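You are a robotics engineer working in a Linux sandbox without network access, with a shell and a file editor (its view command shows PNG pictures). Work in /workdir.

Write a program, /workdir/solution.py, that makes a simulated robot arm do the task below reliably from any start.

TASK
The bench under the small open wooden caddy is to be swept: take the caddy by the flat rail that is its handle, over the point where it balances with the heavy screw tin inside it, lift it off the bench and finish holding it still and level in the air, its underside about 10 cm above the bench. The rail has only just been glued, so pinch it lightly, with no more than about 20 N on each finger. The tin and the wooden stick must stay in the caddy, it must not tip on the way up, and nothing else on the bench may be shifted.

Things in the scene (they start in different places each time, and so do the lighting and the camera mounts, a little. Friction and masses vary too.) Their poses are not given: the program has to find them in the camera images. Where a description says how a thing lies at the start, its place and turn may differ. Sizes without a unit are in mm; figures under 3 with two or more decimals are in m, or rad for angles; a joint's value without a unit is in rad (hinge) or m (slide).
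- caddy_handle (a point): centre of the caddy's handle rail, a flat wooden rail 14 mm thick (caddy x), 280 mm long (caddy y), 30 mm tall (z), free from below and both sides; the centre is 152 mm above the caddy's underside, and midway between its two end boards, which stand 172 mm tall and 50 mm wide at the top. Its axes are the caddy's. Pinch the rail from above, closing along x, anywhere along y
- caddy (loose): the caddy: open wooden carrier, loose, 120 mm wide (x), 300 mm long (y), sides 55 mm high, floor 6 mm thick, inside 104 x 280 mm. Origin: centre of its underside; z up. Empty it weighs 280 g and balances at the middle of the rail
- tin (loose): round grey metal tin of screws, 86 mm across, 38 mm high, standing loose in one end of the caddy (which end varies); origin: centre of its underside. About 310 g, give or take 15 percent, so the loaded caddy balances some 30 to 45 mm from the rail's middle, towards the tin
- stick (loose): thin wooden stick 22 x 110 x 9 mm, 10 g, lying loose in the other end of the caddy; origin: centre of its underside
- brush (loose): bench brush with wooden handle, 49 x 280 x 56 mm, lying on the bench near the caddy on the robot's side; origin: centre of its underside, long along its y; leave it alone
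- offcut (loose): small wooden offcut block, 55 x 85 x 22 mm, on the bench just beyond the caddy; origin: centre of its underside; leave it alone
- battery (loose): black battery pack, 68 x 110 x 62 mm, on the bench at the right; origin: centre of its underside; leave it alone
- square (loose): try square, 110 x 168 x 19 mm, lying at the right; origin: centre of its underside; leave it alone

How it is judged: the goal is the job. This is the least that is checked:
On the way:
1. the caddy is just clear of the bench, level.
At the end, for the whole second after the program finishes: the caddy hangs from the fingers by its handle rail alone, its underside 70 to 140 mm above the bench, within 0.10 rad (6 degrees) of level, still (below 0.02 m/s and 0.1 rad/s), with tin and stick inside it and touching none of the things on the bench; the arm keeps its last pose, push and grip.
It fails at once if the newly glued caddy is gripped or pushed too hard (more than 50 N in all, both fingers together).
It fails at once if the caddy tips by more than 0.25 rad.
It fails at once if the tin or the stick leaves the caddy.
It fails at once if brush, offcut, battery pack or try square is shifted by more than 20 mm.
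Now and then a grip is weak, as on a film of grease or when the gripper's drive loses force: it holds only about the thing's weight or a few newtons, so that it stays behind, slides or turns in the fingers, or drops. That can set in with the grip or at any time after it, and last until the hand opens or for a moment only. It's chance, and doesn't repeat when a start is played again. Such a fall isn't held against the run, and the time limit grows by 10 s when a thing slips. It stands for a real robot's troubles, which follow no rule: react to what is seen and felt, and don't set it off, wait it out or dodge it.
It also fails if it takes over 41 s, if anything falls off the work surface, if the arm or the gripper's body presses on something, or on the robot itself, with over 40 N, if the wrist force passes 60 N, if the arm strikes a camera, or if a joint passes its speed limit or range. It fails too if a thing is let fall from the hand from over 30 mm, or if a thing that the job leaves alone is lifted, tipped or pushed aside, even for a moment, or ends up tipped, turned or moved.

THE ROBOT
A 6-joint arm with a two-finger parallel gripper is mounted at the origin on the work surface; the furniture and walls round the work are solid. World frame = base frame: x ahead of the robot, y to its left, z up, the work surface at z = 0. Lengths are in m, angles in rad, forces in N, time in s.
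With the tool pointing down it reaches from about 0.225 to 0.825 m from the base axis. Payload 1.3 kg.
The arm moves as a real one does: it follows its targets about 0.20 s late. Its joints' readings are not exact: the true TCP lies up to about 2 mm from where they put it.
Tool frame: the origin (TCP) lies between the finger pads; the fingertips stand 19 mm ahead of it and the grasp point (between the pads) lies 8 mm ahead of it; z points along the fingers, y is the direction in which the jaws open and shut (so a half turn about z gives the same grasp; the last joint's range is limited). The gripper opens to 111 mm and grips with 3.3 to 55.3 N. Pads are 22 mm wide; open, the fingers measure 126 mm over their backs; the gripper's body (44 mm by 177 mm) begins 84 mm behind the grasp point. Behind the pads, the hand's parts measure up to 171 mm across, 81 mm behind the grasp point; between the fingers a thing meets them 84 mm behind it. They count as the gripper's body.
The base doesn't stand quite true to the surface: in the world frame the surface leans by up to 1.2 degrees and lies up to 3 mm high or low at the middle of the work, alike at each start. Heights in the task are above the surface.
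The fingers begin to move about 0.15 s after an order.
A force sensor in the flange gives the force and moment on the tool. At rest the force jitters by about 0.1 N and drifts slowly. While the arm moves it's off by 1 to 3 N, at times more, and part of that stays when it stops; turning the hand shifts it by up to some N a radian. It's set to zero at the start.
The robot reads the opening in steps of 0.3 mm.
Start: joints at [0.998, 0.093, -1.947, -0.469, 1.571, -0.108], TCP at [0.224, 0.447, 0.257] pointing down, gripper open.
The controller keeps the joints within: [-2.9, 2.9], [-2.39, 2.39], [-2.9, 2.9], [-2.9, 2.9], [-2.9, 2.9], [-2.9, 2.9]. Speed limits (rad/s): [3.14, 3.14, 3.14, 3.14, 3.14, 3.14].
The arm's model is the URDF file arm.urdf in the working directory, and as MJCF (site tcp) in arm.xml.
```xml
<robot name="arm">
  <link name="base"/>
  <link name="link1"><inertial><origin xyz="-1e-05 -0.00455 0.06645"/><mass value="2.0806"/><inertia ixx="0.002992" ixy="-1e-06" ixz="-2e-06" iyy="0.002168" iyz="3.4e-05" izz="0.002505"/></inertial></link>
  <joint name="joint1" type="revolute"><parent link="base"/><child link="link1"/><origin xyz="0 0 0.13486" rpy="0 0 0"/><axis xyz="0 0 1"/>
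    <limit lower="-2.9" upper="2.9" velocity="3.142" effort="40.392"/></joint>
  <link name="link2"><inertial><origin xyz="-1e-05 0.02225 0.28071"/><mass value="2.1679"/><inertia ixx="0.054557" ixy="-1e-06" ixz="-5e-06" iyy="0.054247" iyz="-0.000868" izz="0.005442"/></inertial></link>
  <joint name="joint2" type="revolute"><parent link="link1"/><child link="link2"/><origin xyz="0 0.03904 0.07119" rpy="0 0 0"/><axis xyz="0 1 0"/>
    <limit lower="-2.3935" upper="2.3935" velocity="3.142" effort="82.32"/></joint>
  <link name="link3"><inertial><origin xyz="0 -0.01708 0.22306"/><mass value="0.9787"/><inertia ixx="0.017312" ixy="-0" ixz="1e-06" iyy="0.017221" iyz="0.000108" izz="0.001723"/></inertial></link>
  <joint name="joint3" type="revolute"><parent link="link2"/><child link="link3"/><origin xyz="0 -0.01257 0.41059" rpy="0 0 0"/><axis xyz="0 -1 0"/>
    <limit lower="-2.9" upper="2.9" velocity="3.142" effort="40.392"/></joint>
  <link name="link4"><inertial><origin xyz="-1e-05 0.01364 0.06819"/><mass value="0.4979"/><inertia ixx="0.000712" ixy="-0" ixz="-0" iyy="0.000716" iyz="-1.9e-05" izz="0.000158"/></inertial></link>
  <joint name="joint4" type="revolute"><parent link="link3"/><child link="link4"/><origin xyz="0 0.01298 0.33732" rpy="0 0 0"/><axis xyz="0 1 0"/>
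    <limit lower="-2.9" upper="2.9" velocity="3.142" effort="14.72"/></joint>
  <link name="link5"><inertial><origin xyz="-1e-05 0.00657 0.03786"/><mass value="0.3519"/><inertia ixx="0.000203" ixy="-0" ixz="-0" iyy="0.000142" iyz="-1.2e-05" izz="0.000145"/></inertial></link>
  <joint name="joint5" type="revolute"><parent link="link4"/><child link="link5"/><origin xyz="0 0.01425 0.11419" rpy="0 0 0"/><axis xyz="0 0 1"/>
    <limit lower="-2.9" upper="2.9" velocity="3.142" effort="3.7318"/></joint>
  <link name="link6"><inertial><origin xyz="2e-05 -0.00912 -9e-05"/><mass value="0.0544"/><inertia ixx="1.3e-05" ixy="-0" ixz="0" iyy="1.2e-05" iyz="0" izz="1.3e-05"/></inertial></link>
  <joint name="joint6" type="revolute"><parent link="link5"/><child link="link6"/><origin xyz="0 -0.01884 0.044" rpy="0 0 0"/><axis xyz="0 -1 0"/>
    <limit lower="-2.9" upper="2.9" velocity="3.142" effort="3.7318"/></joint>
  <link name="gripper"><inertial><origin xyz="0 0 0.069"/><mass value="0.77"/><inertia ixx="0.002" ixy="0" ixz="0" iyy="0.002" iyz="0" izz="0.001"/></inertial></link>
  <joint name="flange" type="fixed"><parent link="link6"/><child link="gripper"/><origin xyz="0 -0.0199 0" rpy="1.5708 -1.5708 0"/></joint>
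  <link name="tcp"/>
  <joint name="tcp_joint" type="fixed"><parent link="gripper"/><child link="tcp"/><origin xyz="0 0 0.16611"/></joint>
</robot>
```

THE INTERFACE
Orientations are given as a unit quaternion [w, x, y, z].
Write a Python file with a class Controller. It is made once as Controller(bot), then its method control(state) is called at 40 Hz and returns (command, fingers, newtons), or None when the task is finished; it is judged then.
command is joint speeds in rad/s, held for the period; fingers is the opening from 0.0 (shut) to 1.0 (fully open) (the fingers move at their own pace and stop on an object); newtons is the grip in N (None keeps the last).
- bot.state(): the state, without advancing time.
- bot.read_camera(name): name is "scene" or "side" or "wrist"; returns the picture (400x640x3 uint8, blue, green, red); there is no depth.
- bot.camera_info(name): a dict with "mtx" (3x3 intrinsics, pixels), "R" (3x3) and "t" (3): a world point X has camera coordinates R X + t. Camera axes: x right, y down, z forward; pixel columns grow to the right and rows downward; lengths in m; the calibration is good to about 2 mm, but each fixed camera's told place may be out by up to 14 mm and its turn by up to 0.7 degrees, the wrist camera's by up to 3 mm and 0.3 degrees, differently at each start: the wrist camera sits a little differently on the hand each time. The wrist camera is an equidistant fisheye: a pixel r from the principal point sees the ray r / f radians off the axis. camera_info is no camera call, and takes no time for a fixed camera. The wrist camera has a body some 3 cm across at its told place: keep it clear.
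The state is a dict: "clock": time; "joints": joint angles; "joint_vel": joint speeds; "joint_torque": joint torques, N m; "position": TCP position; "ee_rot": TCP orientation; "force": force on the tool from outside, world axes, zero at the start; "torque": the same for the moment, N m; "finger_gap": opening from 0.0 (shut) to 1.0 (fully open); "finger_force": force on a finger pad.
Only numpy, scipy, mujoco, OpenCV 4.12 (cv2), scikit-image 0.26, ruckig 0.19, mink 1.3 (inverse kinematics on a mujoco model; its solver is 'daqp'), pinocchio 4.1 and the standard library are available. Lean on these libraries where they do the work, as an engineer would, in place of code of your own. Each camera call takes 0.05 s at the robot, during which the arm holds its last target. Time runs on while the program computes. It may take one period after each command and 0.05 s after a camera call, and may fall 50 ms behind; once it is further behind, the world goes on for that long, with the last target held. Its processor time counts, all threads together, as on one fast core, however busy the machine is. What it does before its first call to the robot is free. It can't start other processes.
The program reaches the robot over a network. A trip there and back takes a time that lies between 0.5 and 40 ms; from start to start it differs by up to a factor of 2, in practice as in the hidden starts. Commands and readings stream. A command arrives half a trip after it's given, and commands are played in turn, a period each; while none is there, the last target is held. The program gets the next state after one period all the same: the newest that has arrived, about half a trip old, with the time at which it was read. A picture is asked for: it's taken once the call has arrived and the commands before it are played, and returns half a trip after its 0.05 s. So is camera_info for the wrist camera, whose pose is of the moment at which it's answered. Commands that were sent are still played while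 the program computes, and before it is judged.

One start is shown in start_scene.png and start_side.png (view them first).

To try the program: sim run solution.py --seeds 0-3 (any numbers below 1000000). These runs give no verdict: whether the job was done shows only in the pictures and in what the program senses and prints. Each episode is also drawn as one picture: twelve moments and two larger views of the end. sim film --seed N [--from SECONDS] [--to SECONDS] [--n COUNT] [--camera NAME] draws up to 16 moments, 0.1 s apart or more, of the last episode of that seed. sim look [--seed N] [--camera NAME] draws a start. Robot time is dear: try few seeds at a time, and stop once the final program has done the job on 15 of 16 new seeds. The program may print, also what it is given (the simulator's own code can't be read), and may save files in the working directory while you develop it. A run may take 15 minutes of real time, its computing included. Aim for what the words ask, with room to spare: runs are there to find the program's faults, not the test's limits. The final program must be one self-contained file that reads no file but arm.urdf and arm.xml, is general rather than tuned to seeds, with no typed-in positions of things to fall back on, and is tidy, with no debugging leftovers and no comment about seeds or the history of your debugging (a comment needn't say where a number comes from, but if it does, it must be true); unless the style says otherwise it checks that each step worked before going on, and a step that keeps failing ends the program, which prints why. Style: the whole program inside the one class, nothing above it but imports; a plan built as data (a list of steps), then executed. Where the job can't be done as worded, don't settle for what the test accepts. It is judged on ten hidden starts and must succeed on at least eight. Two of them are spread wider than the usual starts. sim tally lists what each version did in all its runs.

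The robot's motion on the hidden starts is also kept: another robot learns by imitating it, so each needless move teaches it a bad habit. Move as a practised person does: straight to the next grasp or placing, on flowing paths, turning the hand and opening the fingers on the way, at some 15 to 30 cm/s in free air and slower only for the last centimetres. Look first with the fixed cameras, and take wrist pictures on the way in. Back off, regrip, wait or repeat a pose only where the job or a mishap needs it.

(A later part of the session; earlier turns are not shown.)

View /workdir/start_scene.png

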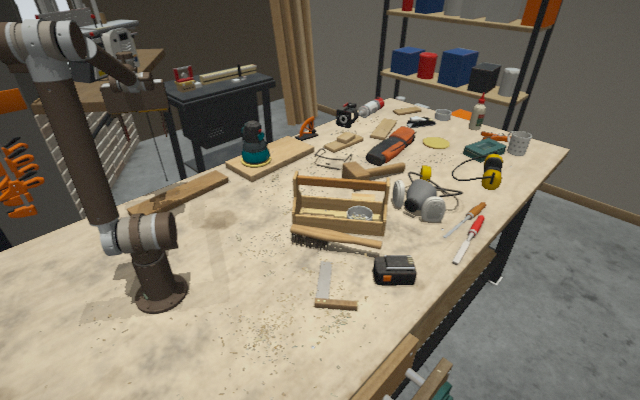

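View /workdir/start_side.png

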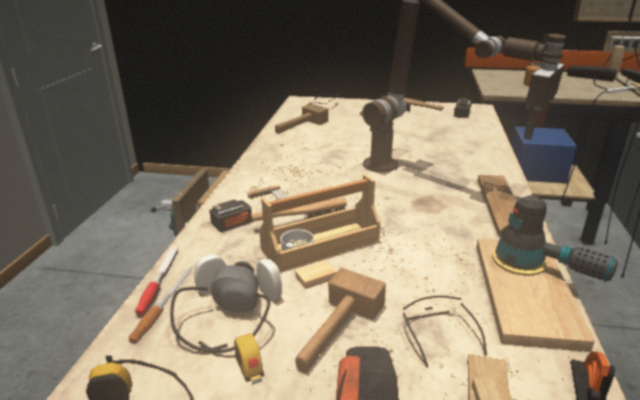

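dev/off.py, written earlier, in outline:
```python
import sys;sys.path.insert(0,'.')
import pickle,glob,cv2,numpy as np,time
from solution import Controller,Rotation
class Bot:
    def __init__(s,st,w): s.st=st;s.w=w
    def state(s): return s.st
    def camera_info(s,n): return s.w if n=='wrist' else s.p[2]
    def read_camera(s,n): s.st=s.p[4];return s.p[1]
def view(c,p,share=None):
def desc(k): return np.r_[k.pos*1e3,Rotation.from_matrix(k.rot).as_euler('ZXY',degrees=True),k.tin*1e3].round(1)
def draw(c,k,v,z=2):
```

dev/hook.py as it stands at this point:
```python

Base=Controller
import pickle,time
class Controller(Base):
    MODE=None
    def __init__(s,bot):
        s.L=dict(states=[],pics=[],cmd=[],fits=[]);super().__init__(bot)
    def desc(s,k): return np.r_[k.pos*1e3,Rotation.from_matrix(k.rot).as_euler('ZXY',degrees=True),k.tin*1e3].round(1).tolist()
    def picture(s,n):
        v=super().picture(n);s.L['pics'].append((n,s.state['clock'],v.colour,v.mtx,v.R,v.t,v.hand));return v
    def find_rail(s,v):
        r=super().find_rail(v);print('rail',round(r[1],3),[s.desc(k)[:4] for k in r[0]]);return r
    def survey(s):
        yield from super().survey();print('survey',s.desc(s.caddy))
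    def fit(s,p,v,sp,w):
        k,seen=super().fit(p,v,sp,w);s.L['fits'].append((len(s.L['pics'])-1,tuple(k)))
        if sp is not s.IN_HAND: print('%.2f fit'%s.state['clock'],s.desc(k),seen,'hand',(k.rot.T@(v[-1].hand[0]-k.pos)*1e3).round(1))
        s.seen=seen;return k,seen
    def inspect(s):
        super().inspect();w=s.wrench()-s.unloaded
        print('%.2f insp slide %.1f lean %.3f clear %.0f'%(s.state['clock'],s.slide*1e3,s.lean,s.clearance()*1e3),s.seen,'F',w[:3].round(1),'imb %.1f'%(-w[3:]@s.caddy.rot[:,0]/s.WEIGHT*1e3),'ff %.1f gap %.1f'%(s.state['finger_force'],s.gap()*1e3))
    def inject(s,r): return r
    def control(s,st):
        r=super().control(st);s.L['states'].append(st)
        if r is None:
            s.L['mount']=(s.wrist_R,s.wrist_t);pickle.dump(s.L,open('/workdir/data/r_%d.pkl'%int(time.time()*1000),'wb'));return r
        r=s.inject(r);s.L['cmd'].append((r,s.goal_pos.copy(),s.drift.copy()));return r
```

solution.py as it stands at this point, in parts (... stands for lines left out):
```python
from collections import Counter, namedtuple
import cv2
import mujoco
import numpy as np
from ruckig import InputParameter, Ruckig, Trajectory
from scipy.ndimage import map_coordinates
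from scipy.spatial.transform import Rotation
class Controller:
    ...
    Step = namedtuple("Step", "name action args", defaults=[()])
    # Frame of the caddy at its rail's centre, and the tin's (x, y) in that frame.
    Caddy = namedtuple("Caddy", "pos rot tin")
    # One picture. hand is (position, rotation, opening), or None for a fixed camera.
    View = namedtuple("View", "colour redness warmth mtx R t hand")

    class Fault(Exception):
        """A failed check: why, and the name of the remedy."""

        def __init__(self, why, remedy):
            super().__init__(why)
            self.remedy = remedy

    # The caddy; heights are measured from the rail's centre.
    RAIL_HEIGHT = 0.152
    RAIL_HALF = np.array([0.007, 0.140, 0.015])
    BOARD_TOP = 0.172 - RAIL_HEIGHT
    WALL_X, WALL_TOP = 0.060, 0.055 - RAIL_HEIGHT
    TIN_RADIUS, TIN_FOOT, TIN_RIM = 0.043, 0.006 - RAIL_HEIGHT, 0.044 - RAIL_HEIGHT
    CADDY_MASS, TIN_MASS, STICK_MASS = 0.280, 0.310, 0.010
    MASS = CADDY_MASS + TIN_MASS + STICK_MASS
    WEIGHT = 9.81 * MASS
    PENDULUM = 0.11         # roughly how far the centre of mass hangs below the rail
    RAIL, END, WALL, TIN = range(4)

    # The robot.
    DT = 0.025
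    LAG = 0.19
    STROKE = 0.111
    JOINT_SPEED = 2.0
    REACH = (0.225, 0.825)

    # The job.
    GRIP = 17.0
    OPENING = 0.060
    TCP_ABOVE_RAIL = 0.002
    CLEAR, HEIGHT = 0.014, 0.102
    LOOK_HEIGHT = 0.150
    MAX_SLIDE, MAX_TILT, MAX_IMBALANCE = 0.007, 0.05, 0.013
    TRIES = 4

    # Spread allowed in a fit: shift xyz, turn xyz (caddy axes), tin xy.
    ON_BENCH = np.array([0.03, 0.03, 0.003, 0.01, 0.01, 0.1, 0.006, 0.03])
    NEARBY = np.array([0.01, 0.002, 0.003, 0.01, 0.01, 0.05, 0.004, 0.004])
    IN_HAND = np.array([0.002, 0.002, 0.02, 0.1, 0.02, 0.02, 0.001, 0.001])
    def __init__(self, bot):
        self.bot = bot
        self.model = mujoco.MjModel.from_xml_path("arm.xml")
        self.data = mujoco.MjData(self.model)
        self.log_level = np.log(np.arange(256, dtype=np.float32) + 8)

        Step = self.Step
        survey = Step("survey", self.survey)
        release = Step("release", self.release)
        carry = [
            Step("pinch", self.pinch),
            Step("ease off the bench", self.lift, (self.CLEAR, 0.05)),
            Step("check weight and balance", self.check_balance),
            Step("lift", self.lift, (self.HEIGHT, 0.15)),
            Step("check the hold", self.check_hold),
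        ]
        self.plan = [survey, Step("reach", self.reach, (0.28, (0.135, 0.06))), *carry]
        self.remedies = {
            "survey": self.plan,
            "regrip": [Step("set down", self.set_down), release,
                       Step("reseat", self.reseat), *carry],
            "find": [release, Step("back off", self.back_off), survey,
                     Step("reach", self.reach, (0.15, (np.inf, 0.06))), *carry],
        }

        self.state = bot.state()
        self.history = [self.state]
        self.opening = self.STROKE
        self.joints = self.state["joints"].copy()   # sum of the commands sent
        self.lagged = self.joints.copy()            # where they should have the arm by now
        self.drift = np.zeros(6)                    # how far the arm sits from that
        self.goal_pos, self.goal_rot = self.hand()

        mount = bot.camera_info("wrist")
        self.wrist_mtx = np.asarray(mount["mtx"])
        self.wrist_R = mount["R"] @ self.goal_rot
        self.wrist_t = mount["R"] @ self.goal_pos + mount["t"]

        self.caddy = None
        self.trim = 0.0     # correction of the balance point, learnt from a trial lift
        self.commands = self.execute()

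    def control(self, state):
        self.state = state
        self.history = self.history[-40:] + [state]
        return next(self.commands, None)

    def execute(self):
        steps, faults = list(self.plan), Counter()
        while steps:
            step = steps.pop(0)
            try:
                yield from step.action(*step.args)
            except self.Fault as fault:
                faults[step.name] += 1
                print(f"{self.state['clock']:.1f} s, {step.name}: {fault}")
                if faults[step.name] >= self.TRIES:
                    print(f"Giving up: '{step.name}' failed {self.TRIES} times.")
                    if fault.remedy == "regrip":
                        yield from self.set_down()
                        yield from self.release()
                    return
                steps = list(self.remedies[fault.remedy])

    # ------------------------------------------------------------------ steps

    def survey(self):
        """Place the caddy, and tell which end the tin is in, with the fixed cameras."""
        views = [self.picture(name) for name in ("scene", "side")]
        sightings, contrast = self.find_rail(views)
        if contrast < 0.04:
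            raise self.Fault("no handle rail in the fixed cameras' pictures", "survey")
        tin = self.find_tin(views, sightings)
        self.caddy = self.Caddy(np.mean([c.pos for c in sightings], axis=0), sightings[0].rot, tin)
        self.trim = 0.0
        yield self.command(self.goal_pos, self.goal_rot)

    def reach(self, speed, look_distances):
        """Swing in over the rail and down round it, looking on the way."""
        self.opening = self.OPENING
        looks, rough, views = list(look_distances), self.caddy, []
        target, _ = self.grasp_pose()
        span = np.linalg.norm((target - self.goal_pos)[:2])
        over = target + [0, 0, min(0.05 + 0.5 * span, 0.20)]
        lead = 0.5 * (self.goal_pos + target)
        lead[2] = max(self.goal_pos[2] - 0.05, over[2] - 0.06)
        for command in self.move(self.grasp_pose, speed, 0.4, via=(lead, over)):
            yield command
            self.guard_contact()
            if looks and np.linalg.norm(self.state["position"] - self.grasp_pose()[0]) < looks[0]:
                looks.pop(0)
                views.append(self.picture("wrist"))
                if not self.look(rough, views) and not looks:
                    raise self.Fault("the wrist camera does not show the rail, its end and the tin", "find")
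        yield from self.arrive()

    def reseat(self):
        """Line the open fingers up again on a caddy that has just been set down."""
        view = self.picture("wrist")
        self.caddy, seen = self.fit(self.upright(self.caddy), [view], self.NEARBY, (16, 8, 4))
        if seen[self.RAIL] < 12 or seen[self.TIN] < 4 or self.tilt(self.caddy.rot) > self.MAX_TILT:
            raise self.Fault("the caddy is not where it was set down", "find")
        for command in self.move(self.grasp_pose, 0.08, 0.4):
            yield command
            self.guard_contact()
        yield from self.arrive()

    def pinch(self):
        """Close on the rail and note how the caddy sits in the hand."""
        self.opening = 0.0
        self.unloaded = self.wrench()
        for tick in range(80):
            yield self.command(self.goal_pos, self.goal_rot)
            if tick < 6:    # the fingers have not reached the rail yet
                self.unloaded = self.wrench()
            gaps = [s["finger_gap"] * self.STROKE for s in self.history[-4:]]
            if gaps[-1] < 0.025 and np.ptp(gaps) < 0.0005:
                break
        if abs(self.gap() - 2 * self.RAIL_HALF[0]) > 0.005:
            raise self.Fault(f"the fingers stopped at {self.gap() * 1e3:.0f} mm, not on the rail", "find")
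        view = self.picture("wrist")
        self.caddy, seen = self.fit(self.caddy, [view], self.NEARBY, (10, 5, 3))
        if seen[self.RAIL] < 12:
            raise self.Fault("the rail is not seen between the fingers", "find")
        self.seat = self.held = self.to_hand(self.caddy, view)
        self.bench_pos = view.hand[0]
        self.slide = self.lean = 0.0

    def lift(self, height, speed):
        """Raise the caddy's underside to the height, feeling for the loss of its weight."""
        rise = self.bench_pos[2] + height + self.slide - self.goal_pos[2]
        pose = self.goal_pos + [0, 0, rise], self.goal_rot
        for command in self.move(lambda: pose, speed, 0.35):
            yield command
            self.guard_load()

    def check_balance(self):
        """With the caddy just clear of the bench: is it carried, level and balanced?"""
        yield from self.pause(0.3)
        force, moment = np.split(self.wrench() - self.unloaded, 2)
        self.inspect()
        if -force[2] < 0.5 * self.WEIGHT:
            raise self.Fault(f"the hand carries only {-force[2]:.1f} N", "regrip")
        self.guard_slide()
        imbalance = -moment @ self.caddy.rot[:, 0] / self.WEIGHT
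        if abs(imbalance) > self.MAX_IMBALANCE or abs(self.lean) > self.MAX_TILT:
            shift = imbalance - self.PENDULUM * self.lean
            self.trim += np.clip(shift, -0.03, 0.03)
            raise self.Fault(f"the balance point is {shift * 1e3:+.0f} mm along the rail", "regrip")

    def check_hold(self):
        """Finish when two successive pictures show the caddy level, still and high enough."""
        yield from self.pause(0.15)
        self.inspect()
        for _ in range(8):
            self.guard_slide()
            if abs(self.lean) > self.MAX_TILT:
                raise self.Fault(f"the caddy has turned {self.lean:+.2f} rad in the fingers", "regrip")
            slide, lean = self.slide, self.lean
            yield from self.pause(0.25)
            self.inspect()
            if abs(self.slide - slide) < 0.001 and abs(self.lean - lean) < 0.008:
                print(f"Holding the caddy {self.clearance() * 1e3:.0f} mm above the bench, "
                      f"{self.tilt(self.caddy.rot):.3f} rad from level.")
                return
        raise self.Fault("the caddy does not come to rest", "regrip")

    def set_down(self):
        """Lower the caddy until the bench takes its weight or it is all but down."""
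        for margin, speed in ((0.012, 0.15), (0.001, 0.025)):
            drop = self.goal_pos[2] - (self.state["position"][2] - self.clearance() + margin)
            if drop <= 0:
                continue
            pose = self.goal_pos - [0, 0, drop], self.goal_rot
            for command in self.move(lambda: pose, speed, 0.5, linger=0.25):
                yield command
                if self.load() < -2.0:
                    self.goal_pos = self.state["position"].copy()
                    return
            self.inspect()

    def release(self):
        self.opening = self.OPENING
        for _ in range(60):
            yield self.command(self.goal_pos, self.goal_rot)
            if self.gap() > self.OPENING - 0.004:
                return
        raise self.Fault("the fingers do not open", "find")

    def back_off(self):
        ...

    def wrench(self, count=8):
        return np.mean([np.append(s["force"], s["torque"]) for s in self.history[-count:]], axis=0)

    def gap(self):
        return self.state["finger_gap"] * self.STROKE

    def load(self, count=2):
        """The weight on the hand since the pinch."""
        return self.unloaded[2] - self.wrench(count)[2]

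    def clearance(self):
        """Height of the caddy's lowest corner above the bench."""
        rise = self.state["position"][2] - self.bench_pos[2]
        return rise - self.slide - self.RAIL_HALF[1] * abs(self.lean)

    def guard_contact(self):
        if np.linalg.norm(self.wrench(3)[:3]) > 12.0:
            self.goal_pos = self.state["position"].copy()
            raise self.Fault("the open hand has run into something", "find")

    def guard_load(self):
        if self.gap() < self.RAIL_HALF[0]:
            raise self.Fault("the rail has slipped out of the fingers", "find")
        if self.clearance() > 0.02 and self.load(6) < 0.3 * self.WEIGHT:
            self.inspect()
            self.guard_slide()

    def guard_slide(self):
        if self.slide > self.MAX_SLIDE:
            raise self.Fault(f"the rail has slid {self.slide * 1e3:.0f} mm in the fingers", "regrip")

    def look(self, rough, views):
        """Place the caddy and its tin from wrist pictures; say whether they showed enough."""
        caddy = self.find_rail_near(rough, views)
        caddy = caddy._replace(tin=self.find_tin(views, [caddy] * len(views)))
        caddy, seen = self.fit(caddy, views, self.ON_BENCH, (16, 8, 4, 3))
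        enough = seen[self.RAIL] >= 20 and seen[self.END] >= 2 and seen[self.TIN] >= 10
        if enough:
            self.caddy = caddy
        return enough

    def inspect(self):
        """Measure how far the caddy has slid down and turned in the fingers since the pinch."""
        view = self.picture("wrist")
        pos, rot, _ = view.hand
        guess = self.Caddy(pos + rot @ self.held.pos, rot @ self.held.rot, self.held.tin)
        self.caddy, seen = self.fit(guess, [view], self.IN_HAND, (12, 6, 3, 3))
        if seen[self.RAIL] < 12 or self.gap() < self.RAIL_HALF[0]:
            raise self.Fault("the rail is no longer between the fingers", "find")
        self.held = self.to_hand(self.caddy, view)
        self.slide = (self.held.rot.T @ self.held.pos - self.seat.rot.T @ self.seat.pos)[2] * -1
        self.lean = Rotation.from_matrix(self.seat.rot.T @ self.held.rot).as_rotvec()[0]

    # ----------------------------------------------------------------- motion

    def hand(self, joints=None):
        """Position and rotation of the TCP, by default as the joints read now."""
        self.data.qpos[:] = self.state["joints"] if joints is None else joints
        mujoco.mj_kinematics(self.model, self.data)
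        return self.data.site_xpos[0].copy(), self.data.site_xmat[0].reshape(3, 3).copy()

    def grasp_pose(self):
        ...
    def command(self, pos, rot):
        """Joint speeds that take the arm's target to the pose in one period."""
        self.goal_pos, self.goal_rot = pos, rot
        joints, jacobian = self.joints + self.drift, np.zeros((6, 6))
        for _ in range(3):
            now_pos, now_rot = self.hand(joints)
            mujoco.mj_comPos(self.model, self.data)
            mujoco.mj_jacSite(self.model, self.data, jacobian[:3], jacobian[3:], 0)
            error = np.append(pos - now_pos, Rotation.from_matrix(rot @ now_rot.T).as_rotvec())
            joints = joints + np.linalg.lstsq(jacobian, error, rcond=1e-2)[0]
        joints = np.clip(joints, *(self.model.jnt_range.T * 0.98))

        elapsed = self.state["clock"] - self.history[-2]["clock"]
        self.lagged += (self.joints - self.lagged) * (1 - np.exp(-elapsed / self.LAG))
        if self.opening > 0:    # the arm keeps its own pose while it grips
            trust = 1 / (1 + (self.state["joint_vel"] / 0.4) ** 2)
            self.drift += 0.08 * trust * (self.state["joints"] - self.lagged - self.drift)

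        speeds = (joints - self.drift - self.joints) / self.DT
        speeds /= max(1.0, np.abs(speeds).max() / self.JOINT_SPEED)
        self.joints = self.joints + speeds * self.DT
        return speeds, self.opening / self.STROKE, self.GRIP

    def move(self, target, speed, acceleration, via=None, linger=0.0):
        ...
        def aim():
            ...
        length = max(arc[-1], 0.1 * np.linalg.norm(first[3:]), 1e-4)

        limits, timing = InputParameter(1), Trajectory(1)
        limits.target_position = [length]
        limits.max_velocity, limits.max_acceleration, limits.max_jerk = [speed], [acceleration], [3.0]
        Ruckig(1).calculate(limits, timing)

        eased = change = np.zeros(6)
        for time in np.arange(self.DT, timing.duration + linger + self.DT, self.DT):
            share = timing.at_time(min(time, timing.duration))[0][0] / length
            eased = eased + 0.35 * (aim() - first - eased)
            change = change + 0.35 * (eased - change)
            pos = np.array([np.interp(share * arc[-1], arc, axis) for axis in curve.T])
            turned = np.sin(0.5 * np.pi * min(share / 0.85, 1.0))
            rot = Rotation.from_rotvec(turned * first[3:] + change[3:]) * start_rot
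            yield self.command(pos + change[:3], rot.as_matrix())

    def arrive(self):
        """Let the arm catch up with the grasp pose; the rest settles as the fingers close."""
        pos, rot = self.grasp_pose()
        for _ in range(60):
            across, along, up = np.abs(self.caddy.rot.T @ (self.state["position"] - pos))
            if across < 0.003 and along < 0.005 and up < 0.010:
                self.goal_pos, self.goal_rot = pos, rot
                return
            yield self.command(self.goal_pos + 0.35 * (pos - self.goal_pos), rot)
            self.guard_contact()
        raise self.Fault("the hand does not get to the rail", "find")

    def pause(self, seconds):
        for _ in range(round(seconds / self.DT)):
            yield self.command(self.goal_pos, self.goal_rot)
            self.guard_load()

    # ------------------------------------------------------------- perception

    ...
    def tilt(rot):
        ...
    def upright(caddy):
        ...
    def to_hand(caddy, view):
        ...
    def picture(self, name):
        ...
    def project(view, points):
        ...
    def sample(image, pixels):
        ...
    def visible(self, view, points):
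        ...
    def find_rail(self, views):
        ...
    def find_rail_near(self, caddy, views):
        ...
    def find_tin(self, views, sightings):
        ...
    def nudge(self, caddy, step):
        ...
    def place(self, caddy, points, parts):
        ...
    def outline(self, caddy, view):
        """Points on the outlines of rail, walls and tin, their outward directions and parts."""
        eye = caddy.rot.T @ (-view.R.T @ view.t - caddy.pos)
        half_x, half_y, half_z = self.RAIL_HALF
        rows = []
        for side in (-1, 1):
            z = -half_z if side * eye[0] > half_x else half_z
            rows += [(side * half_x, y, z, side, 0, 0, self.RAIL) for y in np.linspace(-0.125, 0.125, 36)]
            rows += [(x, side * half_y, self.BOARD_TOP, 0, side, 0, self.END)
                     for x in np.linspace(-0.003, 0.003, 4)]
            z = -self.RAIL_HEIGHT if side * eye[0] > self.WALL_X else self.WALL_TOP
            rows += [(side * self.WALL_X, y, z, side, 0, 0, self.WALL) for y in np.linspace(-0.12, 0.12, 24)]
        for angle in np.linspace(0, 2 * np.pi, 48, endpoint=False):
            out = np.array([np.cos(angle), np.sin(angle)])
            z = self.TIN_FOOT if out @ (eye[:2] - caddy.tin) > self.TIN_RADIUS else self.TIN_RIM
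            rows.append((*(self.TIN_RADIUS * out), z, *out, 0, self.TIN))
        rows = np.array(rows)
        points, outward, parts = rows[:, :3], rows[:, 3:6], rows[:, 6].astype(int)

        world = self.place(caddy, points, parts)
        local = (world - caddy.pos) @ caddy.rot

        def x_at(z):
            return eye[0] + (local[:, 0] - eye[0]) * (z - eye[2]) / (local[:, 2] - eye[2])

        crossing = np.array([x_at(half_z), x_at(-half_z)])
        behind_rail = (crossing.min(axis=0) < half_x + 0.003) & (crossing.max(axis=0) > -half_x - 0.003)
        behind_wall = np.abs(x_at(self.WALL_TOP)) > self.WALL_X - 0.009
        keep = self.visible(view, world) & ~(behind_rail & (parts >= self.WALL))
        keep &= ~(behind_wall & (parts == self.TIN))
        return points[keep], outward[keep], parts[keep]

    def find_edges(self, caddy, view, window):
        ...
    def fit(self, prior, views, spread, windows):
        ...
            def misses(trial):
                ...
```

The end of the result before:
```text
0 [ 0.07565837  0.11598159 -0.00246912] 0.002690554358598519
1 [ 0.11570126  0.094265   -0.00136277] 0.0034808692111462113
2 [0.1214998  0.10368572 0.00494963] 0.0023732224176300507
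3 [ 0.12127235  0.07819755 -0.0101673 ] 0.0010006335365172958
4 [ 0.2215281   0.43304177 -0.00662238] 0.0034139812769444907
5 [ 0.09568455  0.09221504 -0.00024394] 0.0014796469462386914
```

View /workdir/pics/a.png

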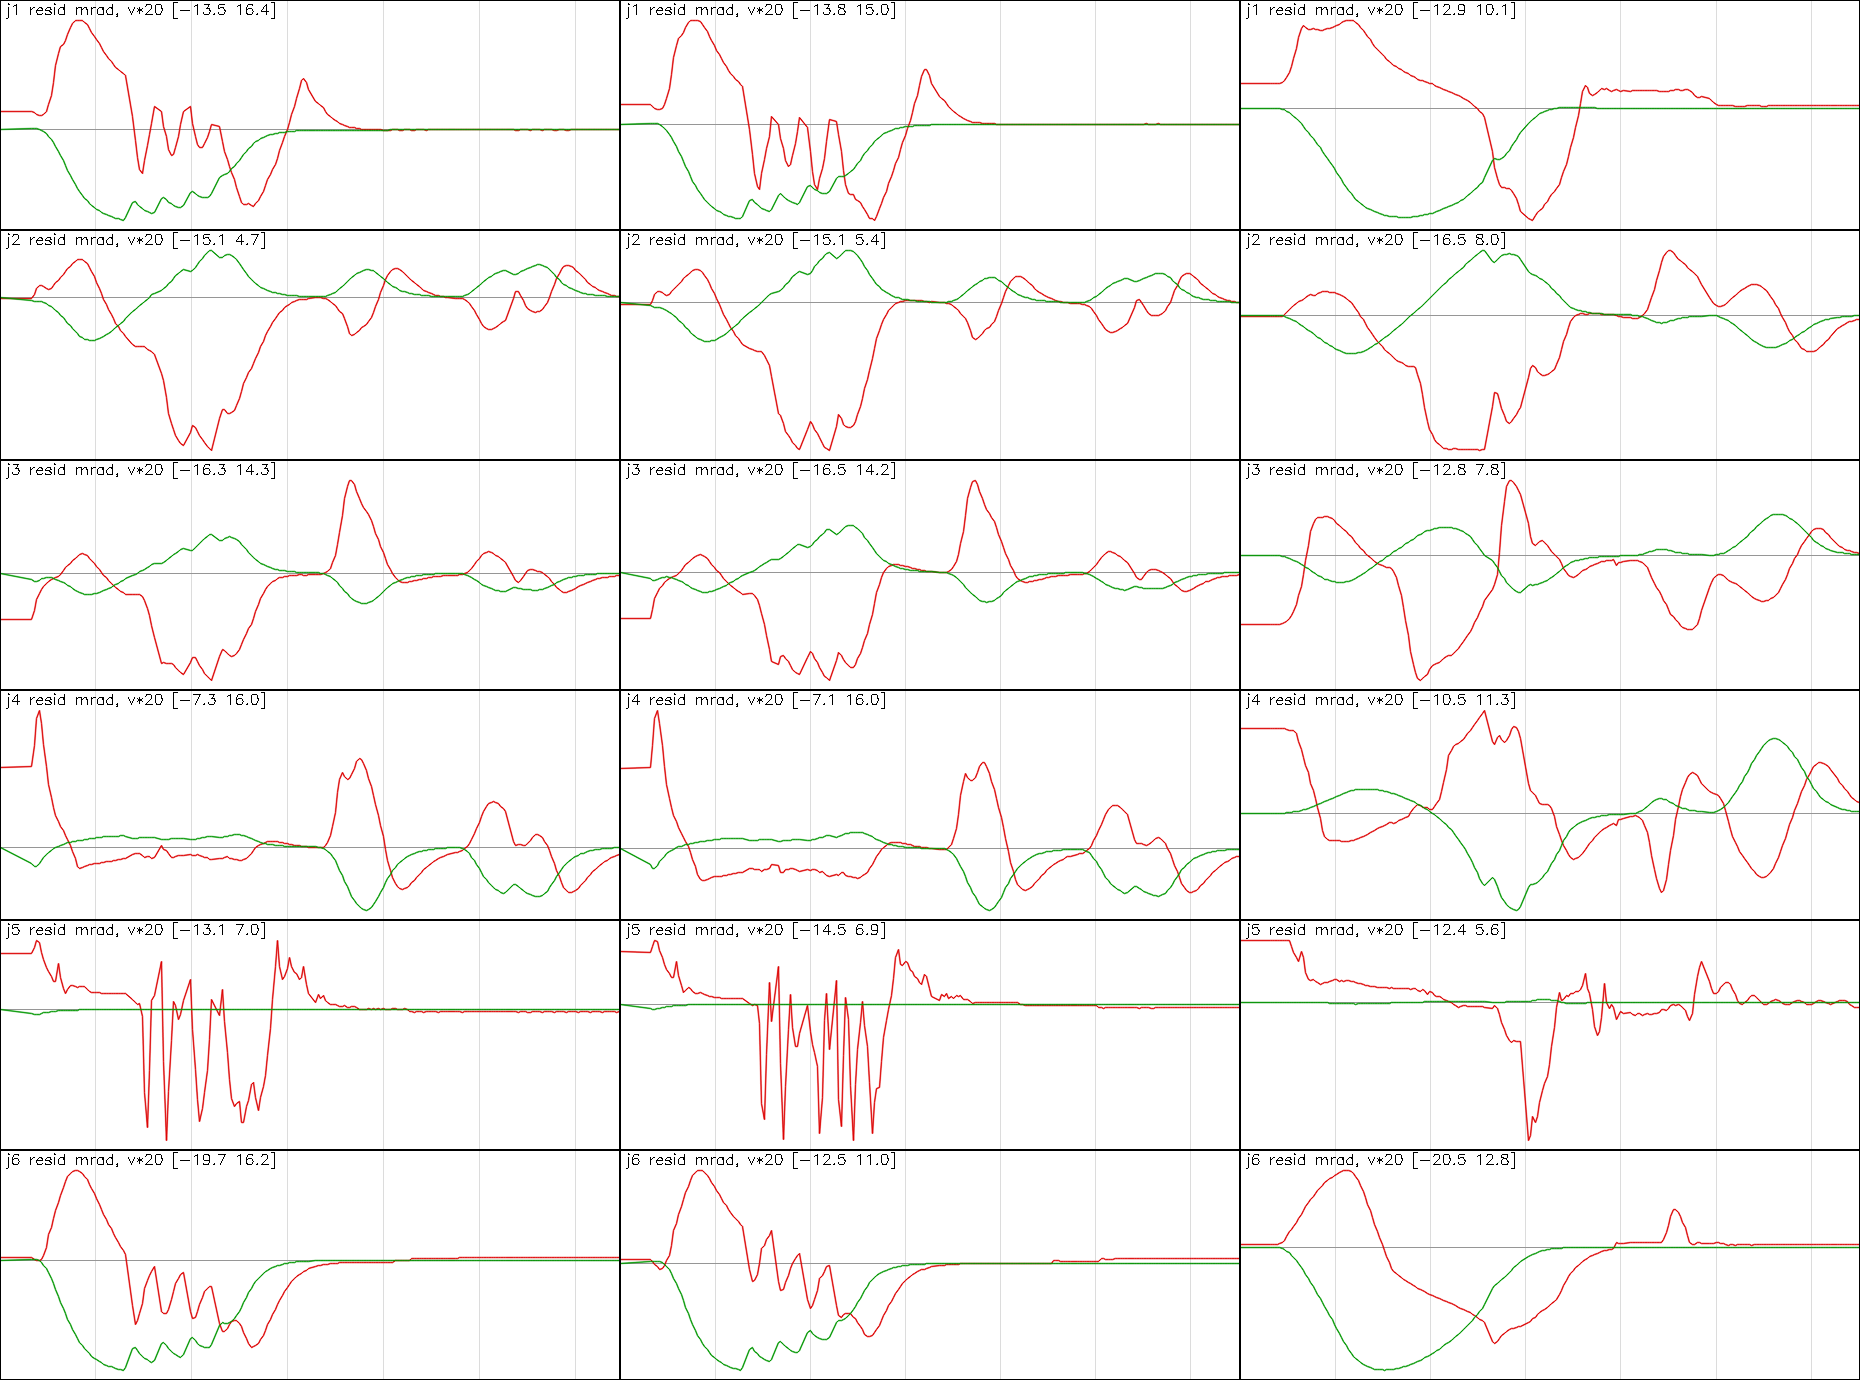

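```bash
cd /workdir; python3 - <<'E'
s=open('solution.py').read()
def rep(a,b):
    global s
    assert s.count(a)==1,a
    s=s.replace(a,b)
def between(a,b,new):
    global s
    i=s.index(a);j=s.index(b,i);s=s[:i]+new+s[j:]
rep("    LAG = 0.19\n","    START = np.array([0.998, 0.093, -1.947, -0.469, 1.571, -0.108])\n    PLAY = 0.02\n")
rep("CLEAR, HEIGHT = 0.014, 0.102","CLEAR, HEIGHT = 0.016, 0.102")
rep("LOOK_HEIGHT = 0.150","LOOK_HEIGHT = 0.180")
rep("0.007, 0.05, 0.013","0.007, 0.05, 0.022")
rep("(0.28, (0.135, 0.06))","(0.28, (0.15, 0.065))")
rep("(0.15, (np.inf, 0.06))","(0.2, (np.inf, 0.065))")
rep('''        """A failed check: why, and the name of the remedy."""

        def __init__(self, why, remedy):''','''        """A failed check: why, and the name of the remedy (None: repeat the step)."""

        def __init__(self, why, remedy=None):''')
rep('''        release = Step("release", self.release)
''','''        release = Step("release", self.release)
        self.put_back = [Step("set down", self.set_down), release]
''')
rep('''            "survey": self.plan,
            "regrip": [Step("set down", self.set_down), release,
                       Step("reseat", self.reseat), *carry],
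''','''            "regrip": [*self.put_back, Step("reseat", self.reseat), *carry],
''')
rep('''pictures", "survey")''','''pictures")''')
rep('''"the fingers do not open", "find")''','''"the fingers do not open")''')
between('        self.joints = self.state["joints"].copy()','        mount = bot','''        # The arm's joint target. At rest the readings can lie off it by the gears' play.
        at_start = np.allclose(self.state["joints"], self.START, atol=self.PLAY)
        self.joints = self.START if at_start else self.state["joints"]
        self.goal_pos, self.goal_rot = self.hand(self.joints)

        pos, rot = self.hand(self.state["joints"])
''')
rep('''mount["R"] @ self.goal_rot''','''mount["R"] @ rot''')
rep('''mount["R"] @ self.goal_pos +''','''mount["R"] @ pos +''')
between("    def execute(self):","    # ------------------------------------------------------------------ steps",'''    def execute(self):
        steps, faults, given_up = list(self.plan), Counter(), False
        while steps:
            step = steps.pop(0)
            try:
                yield from step.action(*step.args)
            except self.Fault as fault:
                print(f"{self.state['clock']:.1f} s, {step.name}: {fault}")
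                faults[step.name] += 1
                if given_up:
                    return
                if faults[step.name] >= self.TRIES:
                    print(f"Giving up: '{step.name}' failed {self.TRIES} times.")
                    given_up = True
                    steps = list(self.put_back) if fault.remedy == "regrip" else []
                else:
                    steps = list(self.remedies[fault.remedy]) if fault.remedy else [step, *steps]

''')
between("        over = target + [0, 0, min","        for command in self.move(self.grasp_pose, speed",'''        # Come down from no further along than the rail's middle, so that its near end is in view.
        along = rough.rot[:, 1]
        over = target + max((rough.pos - target) @ along, 0.0) * along
        over[2] += min(0.05 + 0.5 * span, 0.21)
        lead = 0.5 * (self.goal_pos + target)
        lead[2] = max(self.goal_pos[2] - 0.05, over[2] - 0.05)
''')
between('        view = self.picture("wrist")\n        self.caddy, seen = self.fit(self.caddy, [view], self.NEARBY, (10','    def lift(','''        view = self.picture("wrist")
        caddy, _ = self.fit(self.caddy, [view], self.NEARBY, (10, 5))
        self.caddy, seen = self.fit(caddy, [view], self.IN_HAND, (3, 3))
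        if seen[self.RAIL] < 20:
            raise self.Fault("the rail is not seen between the fingers", "find")
        self.seat = self.held = self.to_hand(self.caddy, view)
        self.bench_z = view.hand[0][2]
        self.slide = self.lean = 0.0

''')
rep("if gaps[-1] < 0.025 and np.ptp(gaps) < 0.0005:","if tick > 12 and np.ptp(gaps) < 0.0005:")
rep("rise = self.bench_pos[2] + height","rise = self.bench_z + height")
between("    def check_balance(self):","    def release(self):",'''    def check_balance(self):
        """With the caddy just clear of the bench: is it carried, level and balanced?"""
        yield from self.pause(0.35)
        self.inspect()
        self.guard_slide()
        if self.load(6) < 0.4 * self.WEIGHT:
            raise self.Fault(f"the hand carries only {self.load(6):.1f} N", "regrip")
        self.guard_balance(self.MAX_IMBALANCE)

    def check_hold(self):
        """Finish when two successive pictures show the caddy level, still and not slipping."""
        yield from self.pause(0.15)
        before = None
        for _ in range(8):
            self.inspect()
            self.guard_slide()
            self.guard_balance(np.inf)
            if before and abs(self.slide - before[0]) < 0.001 and abs(self.lean - before[1]) < 0.008:
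                if abs(self.clearance() - self.HEIGHT) > 0.02:
                    raise self.Fault(f"the caddy hangs at {self.clearance() * 1e3:.0f} mm", "regrip")
                print(f"Holding the caddy {self.clearance() * 1e3:.0f} mm above the bench, "
                      f"{self.tilt(self.caddy.rot):.3f} rad from level.")
                return
            before = self.slide, self.lean
            yield from self.pause(0.25)
        raise self.Fault("the caddy does not come to rest", "regrip")

    def set_down(self):
        """Lower the caddy, slowly at the end, until it stands on the bench."""
        for _ in range(6):
            self.inspect()
            height = self.clearance()
            if height < 0.002 or (height < 0.008 and self.load(4) < 0.3 * self.WEIGHT):
                self.goal_pos = self.state["position"]
                return
            stop_short = 0.008 + self.RAIL_HALF[1] * abs(self.lean)
            rest, speed = (stop_short, 0.15) if height > stop_short + 0.012 else (0.0, 0.03)
            end = np.append(self.goal_pos[:2], self.state["position"][2] - height + rest)
            pose = end, self.goal_rot
            for command in self.move(lambda: pose, speed, 0.6, linger=0.3):
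                yield command
                if self.load(2) < -2.0 or self.gap() < self.RAIL_HALF[0]:
                    self.goal_pos = self.state["position"]
                    yield self.command(self.goal_pos, self.goal_rot)
                    break
        raise self.Fault("the caddy does not come down onto the bench")

''')
rep("def load(self, count=2):","def load(self, count):")
between("    def clearance(self):","    def guard_contact",'''    def clearance(self):
        """Height of the caddy's underside above the bench, below the fingers."""
        return self.state["position"][2] - self.bench_z - self.slide

''')
s=s.replace('self.state["position"].copy()','self.state["position"]')
rep('''        if self.clearance() > 0.02 and''','''        if max(s["finger_force"] for s in self.history[-6:]) < 0.5 * self.GRIP:
            raise self.Fault(f"the grip has fallen to {self.state['finger_force']:.1f} N", "regrip")
        if self.clearance() > 0.02 and''')
rep('''    def look(self, rough''','''    def guard_balance(self, tolerance):
        """If the caddy leans, or its weight twists the hand, move the next grip towards the heavy end."""
        imbalance = (self.unloaded - self.wrench())[3:] @ self.caddy.rot[:, 0] / self.WEIGHT
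        if abs(imbalance) > tolerance or abs(self.lean) > self.MAX_TILT:
            shift = imbalance - self.PENDULUM * self.lean
            self.trim += np.clip(0.7 * shift, -0.03, 0.03)
            raise self.Fault(f"the caddy leans {self.lean:+.2f} rad and balances "
                             f"{shift * 1e3:+.0f} mm along the rail", "regrip")

    def look(self, rough''')
rep("self.slide = (self.held.rot.T @ self.held.pos - self.seat.rot.T @ self.seat.pos)[2] * -1","self.slide = (self.seat.rot.T @ self.seat.pos - self.held.rot.T @ self.held.pos)[2]")
rep("if seen[self.RAIL] < 12 or self.gap()","if seen[self.RAIL] < 20 or self.gap()")
rep("if seen[self.RAIL] < 12 or seen[self.TIN] < 4","if seen[self.RAIL] < 20 or seen[self.TIN] < 8")
rep("seen[self.RAIL] >= 20 and","seen[self.RAIL] >= 30 and")
rep("np.linspace(-0.125, 0.125, 36)","np.linspace(-0.13, 0.13, 90)")
rep("np.linspace(-0.12, 0.12, 24)","np.linspace(-0.125, 0.125, 48)")
rep("2 * np.pi, 48, endpoint","2 * np.pi, 72, endpoint")
between("    def hand(self, joints=None):","        mujoco.mj_kinematics",'''    def hand(self, joints):
        """Position and rotation of the TCP."""
        self.data.qpos[:] = joints
''')
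rep("joints, jacobian = self.joints + self.drift, np.zeros((6, 6))","joints, jacobian = self.joints, np.zeros((6, 6))")
between("\n        elapsed = self.state","        speeds /= max","        speeds = (joints - self.joints) / self.DT\n")
between("    def arrive(self):","    def pause(",'''    def arrive(self):
        """Let the arm catch up with the grasp pose; the rest settles as the fingers close."""
        pos, rot = self.grasp_pose()
        for tick in range(80):
            error = pos - self.state["position"]
            if np.all(np.abs(error @ self.caddy.rot) < (0.004, 0.006, 0.014)):
                return
            if tick > 12:   # the lag is over, so what remains is play in the joints
                self.goal_pos = self.goal_pos + 0.05 * error
            yield self.command(self.goal_pos, rot)
            self.guard_contact()
        raise self.Fault("the hand does not get to the rail", "find")

''')
open('solution.py','w').write(s)
h=open('dev/hook.py').read().replace("s.drift.copy()","np.zeros(6)");open('dev/hook.py','w').write(h)
E
cat > dev/kin.py <<'E'
import sys;sys.path.insert(0,'.');sys.path.insert(0,'dev')
from off import *
d=pickle.load(open(sorted(glob.glob('data/g_*'))[0],'rb'))
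for xy in[(.55,.03),(.45,-.15),(.68,-.12),(.66,.18),(.45,.18)]:
 for yaw in(-55,-35,0,35,55):
  row=[]
  for ty in(-.08,.08):
    c=Controller(Bot(d['state'],d['wrist'][1]));rot=Rotation.from_euler('z',yaw,degrees=True).as_matrix()
    c.caddy=k=c.Caddy(np.array([*xy,.152]),rot,np.array([0,ty]));q=c.joints.copy();q1=q.copy();out=[]
    def pic(n):
        pos,r=c.hand(q);R=c.wrist_R@r.T;v=c.View(None,np.zeros((400,640)),None,c.wrist_mtx,R,c.wrist_t-R@pos,(pos,r,.06))
        ys=np.arange(-.3,.3,.002);vis=c.visible(v,k.pos+np.outer(ys,rot[:,1])+[0,0,.02]);p=c.outline(k,v)[2]
        out.append('%4.0f..%4.0f tin%2d'%(ys[vis].min()*1e3,ys[vis].max()*1e3,(p==3).sum()));return v
    c.picture=pic;c.look=lambda *a:True;lat=None;n=0;zm=0;vm=0
    for cmd in c.reach(*c.plan[1].args):
        q1+=(c.joints-q1)*.2;q+=(q1-q)*.2;c.state=dict(c.state,position=c.hand(q)[0]);c.history=[c.state];n+=1
        l=rot.T@(c.state['position']-k.pos);zm=max(zm,c.state['position'][2]);vm=max(vm,abs(cmd[0]).max())
        if lat is None and l[2]<.04:lat=l[0]
    row.append(' | '.join(out)+' lat%3.0f T%.1f z%.2f v%.1f'%(lat*1e3,n*.025,zm,vm))
  print(xy,'%3d'%yaw,'  ||  '.join(row))
E
python3 dev/kin.py; time sim look --seed 20; sim look --seed 20 --camera side; ls pics
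```

```text
(0.55, 0.03) -55  -32.. 150 tin37 |  -80.. 110 tin39 lat -6 T3.1 z0.31 v0.7  ||    18.. 204 tin43 |  -14.. 178 tin52 lat -6 T3.1 z0.31 v0.6
(0.55, 0.03) -35   -6.. 174 tin38 |  -76.. 114 tin39 lat -5 T3.1 z0.31 v0.7  ||    44.. 230 tin41 |  -10.. 184 tin52 lat -5 T3.0 z0.31 v0.6
(0.55, 0.03)   0  -60.. 194 tin36 |  -70.. 118 tin49 lat -3 T3.2 z0.31 v1.0  ||     0.. 262 tin51 |   -2.. 192 tin54 lat -3 T3.0 z0.31 v1.0
(0.55, 0.03)  35  -46.. 210 tin54 |  -68.. 120 tin53 lat  1 T3.2 z0.31 v1.4  ||    18.. 282 tin55 |    0.. 194 tin54 lat  1 T2.9 z0.31 v1.5
(0.55, 0.03)  55  -48.. 206 tin48 |  -70.. 122 tin50 lat  2 T3.2 z0.31 v1.7  ||    12.. 274 tin51 |   -2.. 194 tin54 lat  3 T3.0 z0.31 v1.8
(0.45, -0.15) -55   -8.. 170 tin38 |  -76.. 116 tin37 lat -6 T3.5 z0.31 v0.8  ||    42.. 228 tin43 |   -8.. 184 tin52 lat -6 T3.4 z0.31 v0.7
(0.45, -0.15) -35   18.. 192 tin38 |  -72.. 118 tin42 lat -5 T3.5 z0.31 v0.8  ||    72.. 248 tin42 |   -4.. 190 tin52 lat -5 T3.4 z0.31 v0.7
(0.45, -0.15)   0  -44.. 208 tin44 |  -68.. 122 tin51 lat -1 T3.5 z0.31 v1.0  ||    22.. 282 tin46 |    2.. 194 tin54 lat -1 T3.3 z0.31 v1.0
(0.45, -0.15)  35  -42.. 210 tin49 |  -68.. 122 tin50 lat  2 T3.5 z0.31 v1.3  ||    24.. 282 tin50 |    2.. 194 tin54 lat  3 T3.3 z0.31 v1.4
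(0.45, -0.15)  55  -48.. 206 tin38 |  -70.. 120 tin52 lat  4 T3.5 z0.31 v1.6  ||    10.. 270 tin48 |    0.. 192 tin52 lat  4 T3.3 z0.31 v1.6
(0.68, -0.12) -55  -36.. 146 tin36 |  -82.. 110 tin36 lat -7 T3.8 z0.31 v0.6  ||    16.. 200 tin45 |  -14.. 178 tin52 lat -7 T3.8 z0.31 v0.6
(0.68, -0.12) -35   -8.. 172 tin37 |  -76.. 114 tin37 lat -7 T3.8 z0.31 v0.6  ||    46.. 230 tin43 |   -8.. 184 tin54 lat -7 T3.7 z0.31 v0.6
(0.68, -0.12)   0  -52.. 198 tin38 |  -68.. 120 tin43 lat -4 T3.8 z0.31 v0.9  ||    94.. 266 tin48 |    0.. 194 tin54 lat -4 T3.6 z0.31 v0.9
(0.68, -0.12)  35  -34.. 216 tin51 |  -66.. 122 tin52 lat  0 T3.9 z0.31 v1.2  ||    32.. 288 tin55 |    4.. 196 tin54 lat  0 T3.6 z0.31 v1.3
(0.68, -0.12)  55  -38.. 212 tin45 |  -66.. 124 tin48 lat  2 T3.8 z0.31 v1.4  ||    24.. 278 tin48 |    2.. 196 tin54 lat  3 T3.6 z0.31 v1.5
(0.66, 0.18) -55  -58.. 124 tin39 |  -86.. 106 tin40 lat -5 T3.0 z0.31 v0.6  ||    -2.. 176 tin41 |  -22.. 174 tin52 lat -6 T3.1 z0.31 v0.5
(0.66, 0.18) -35  -32.. 148 tin37 |  -82.. 110 tin38 lat -5 T3.0 z0.31 v0.5  ||    18.. 202 tin41 |  -14.. 178 tin52 lat -5 T3.0 z0.31 v0.5
(0.66, 0.18)   0    8.. 184 tin40 |  -74.. 118 tin43 lat -4 T3.1 z0.31 v0.9  ||    64.. 242 tin40 |   -6.. 184 tin54 lat -5 T3.0 z0.31 v0.9
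(0.66, 0.18)  35  -54.. 200 tin41 |  -70.. 120 tin51 lat -2 T3.1 z0.31 v1.4  ||     6.. 268 tin51 |   -2.. 192 tin54 lat -2 T2.9 z0.31 v1.4
(0.66, 0.18)  55  -48.. 206 tin54 |  -70.. 122 tin53 lat  0 T3.1 z0.31 v1.6  ||    16.. 278 tin55 |    0.. 192 tin54 lat  0 T2.9 z0.31 v1.7
(0.45, 0.18) -55  -28.. 154 tin40 |  -80.. 110 tin42 lat -4 T2.5 z0.30 v0.8  ||    20.. 202 tin41 |  -14.. 178 tin54 lat -4 T2.5 z0.30 v0.7
(0.45, 0.18) -35   -8.. 172 tin40 |  -78.. 114 tin44 lat -3 T2.5 z0.30 v0.8  ||    40.. 222 tin39 |  -10.. 182 tin54 lat -4 T2.5 z0.30 v0.8
(0.45, 0.18)   0  -70.. 194 tin36 |  -72.. 116 tin50 lat -2 T2.6 z0.30 v1.0  ||   -16.. 252 tin51 |   -6.. 188 tin54 lat -2 T2.4 z0.30 v1.1
(0.45, 0.18)  35  -58.. 202 tin55 |  -72.. 120 tin53 lat  1 T2.6 z0.30 v1.6  ||     6.. 272 tin56 |   -4.. 190 tin54 lat  1 T2.3 z0.30 v1.8
(0.45, 0.18)  55  -60.. 202 tin53 |  -74.. 120 tin53 lat  2 T2.6 z0.30 v2.0  ||     6.. 278 tin54 |   -6.. 190 tin54 lat  3 T2.4 z0.30 v2.0
picture: /workdir/pics/look_1.png
picture: /workdir/pics/look_2.png
a.png
b.png
c.png
film_11_3.png
film_11_4.png
film_11_5.png
film_14_3.png
film_14_4.png
film_14_5.png
look_1.png
look_2.png

real	0m2.289s
user	0m0.024s
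sys	0m0.004s
```

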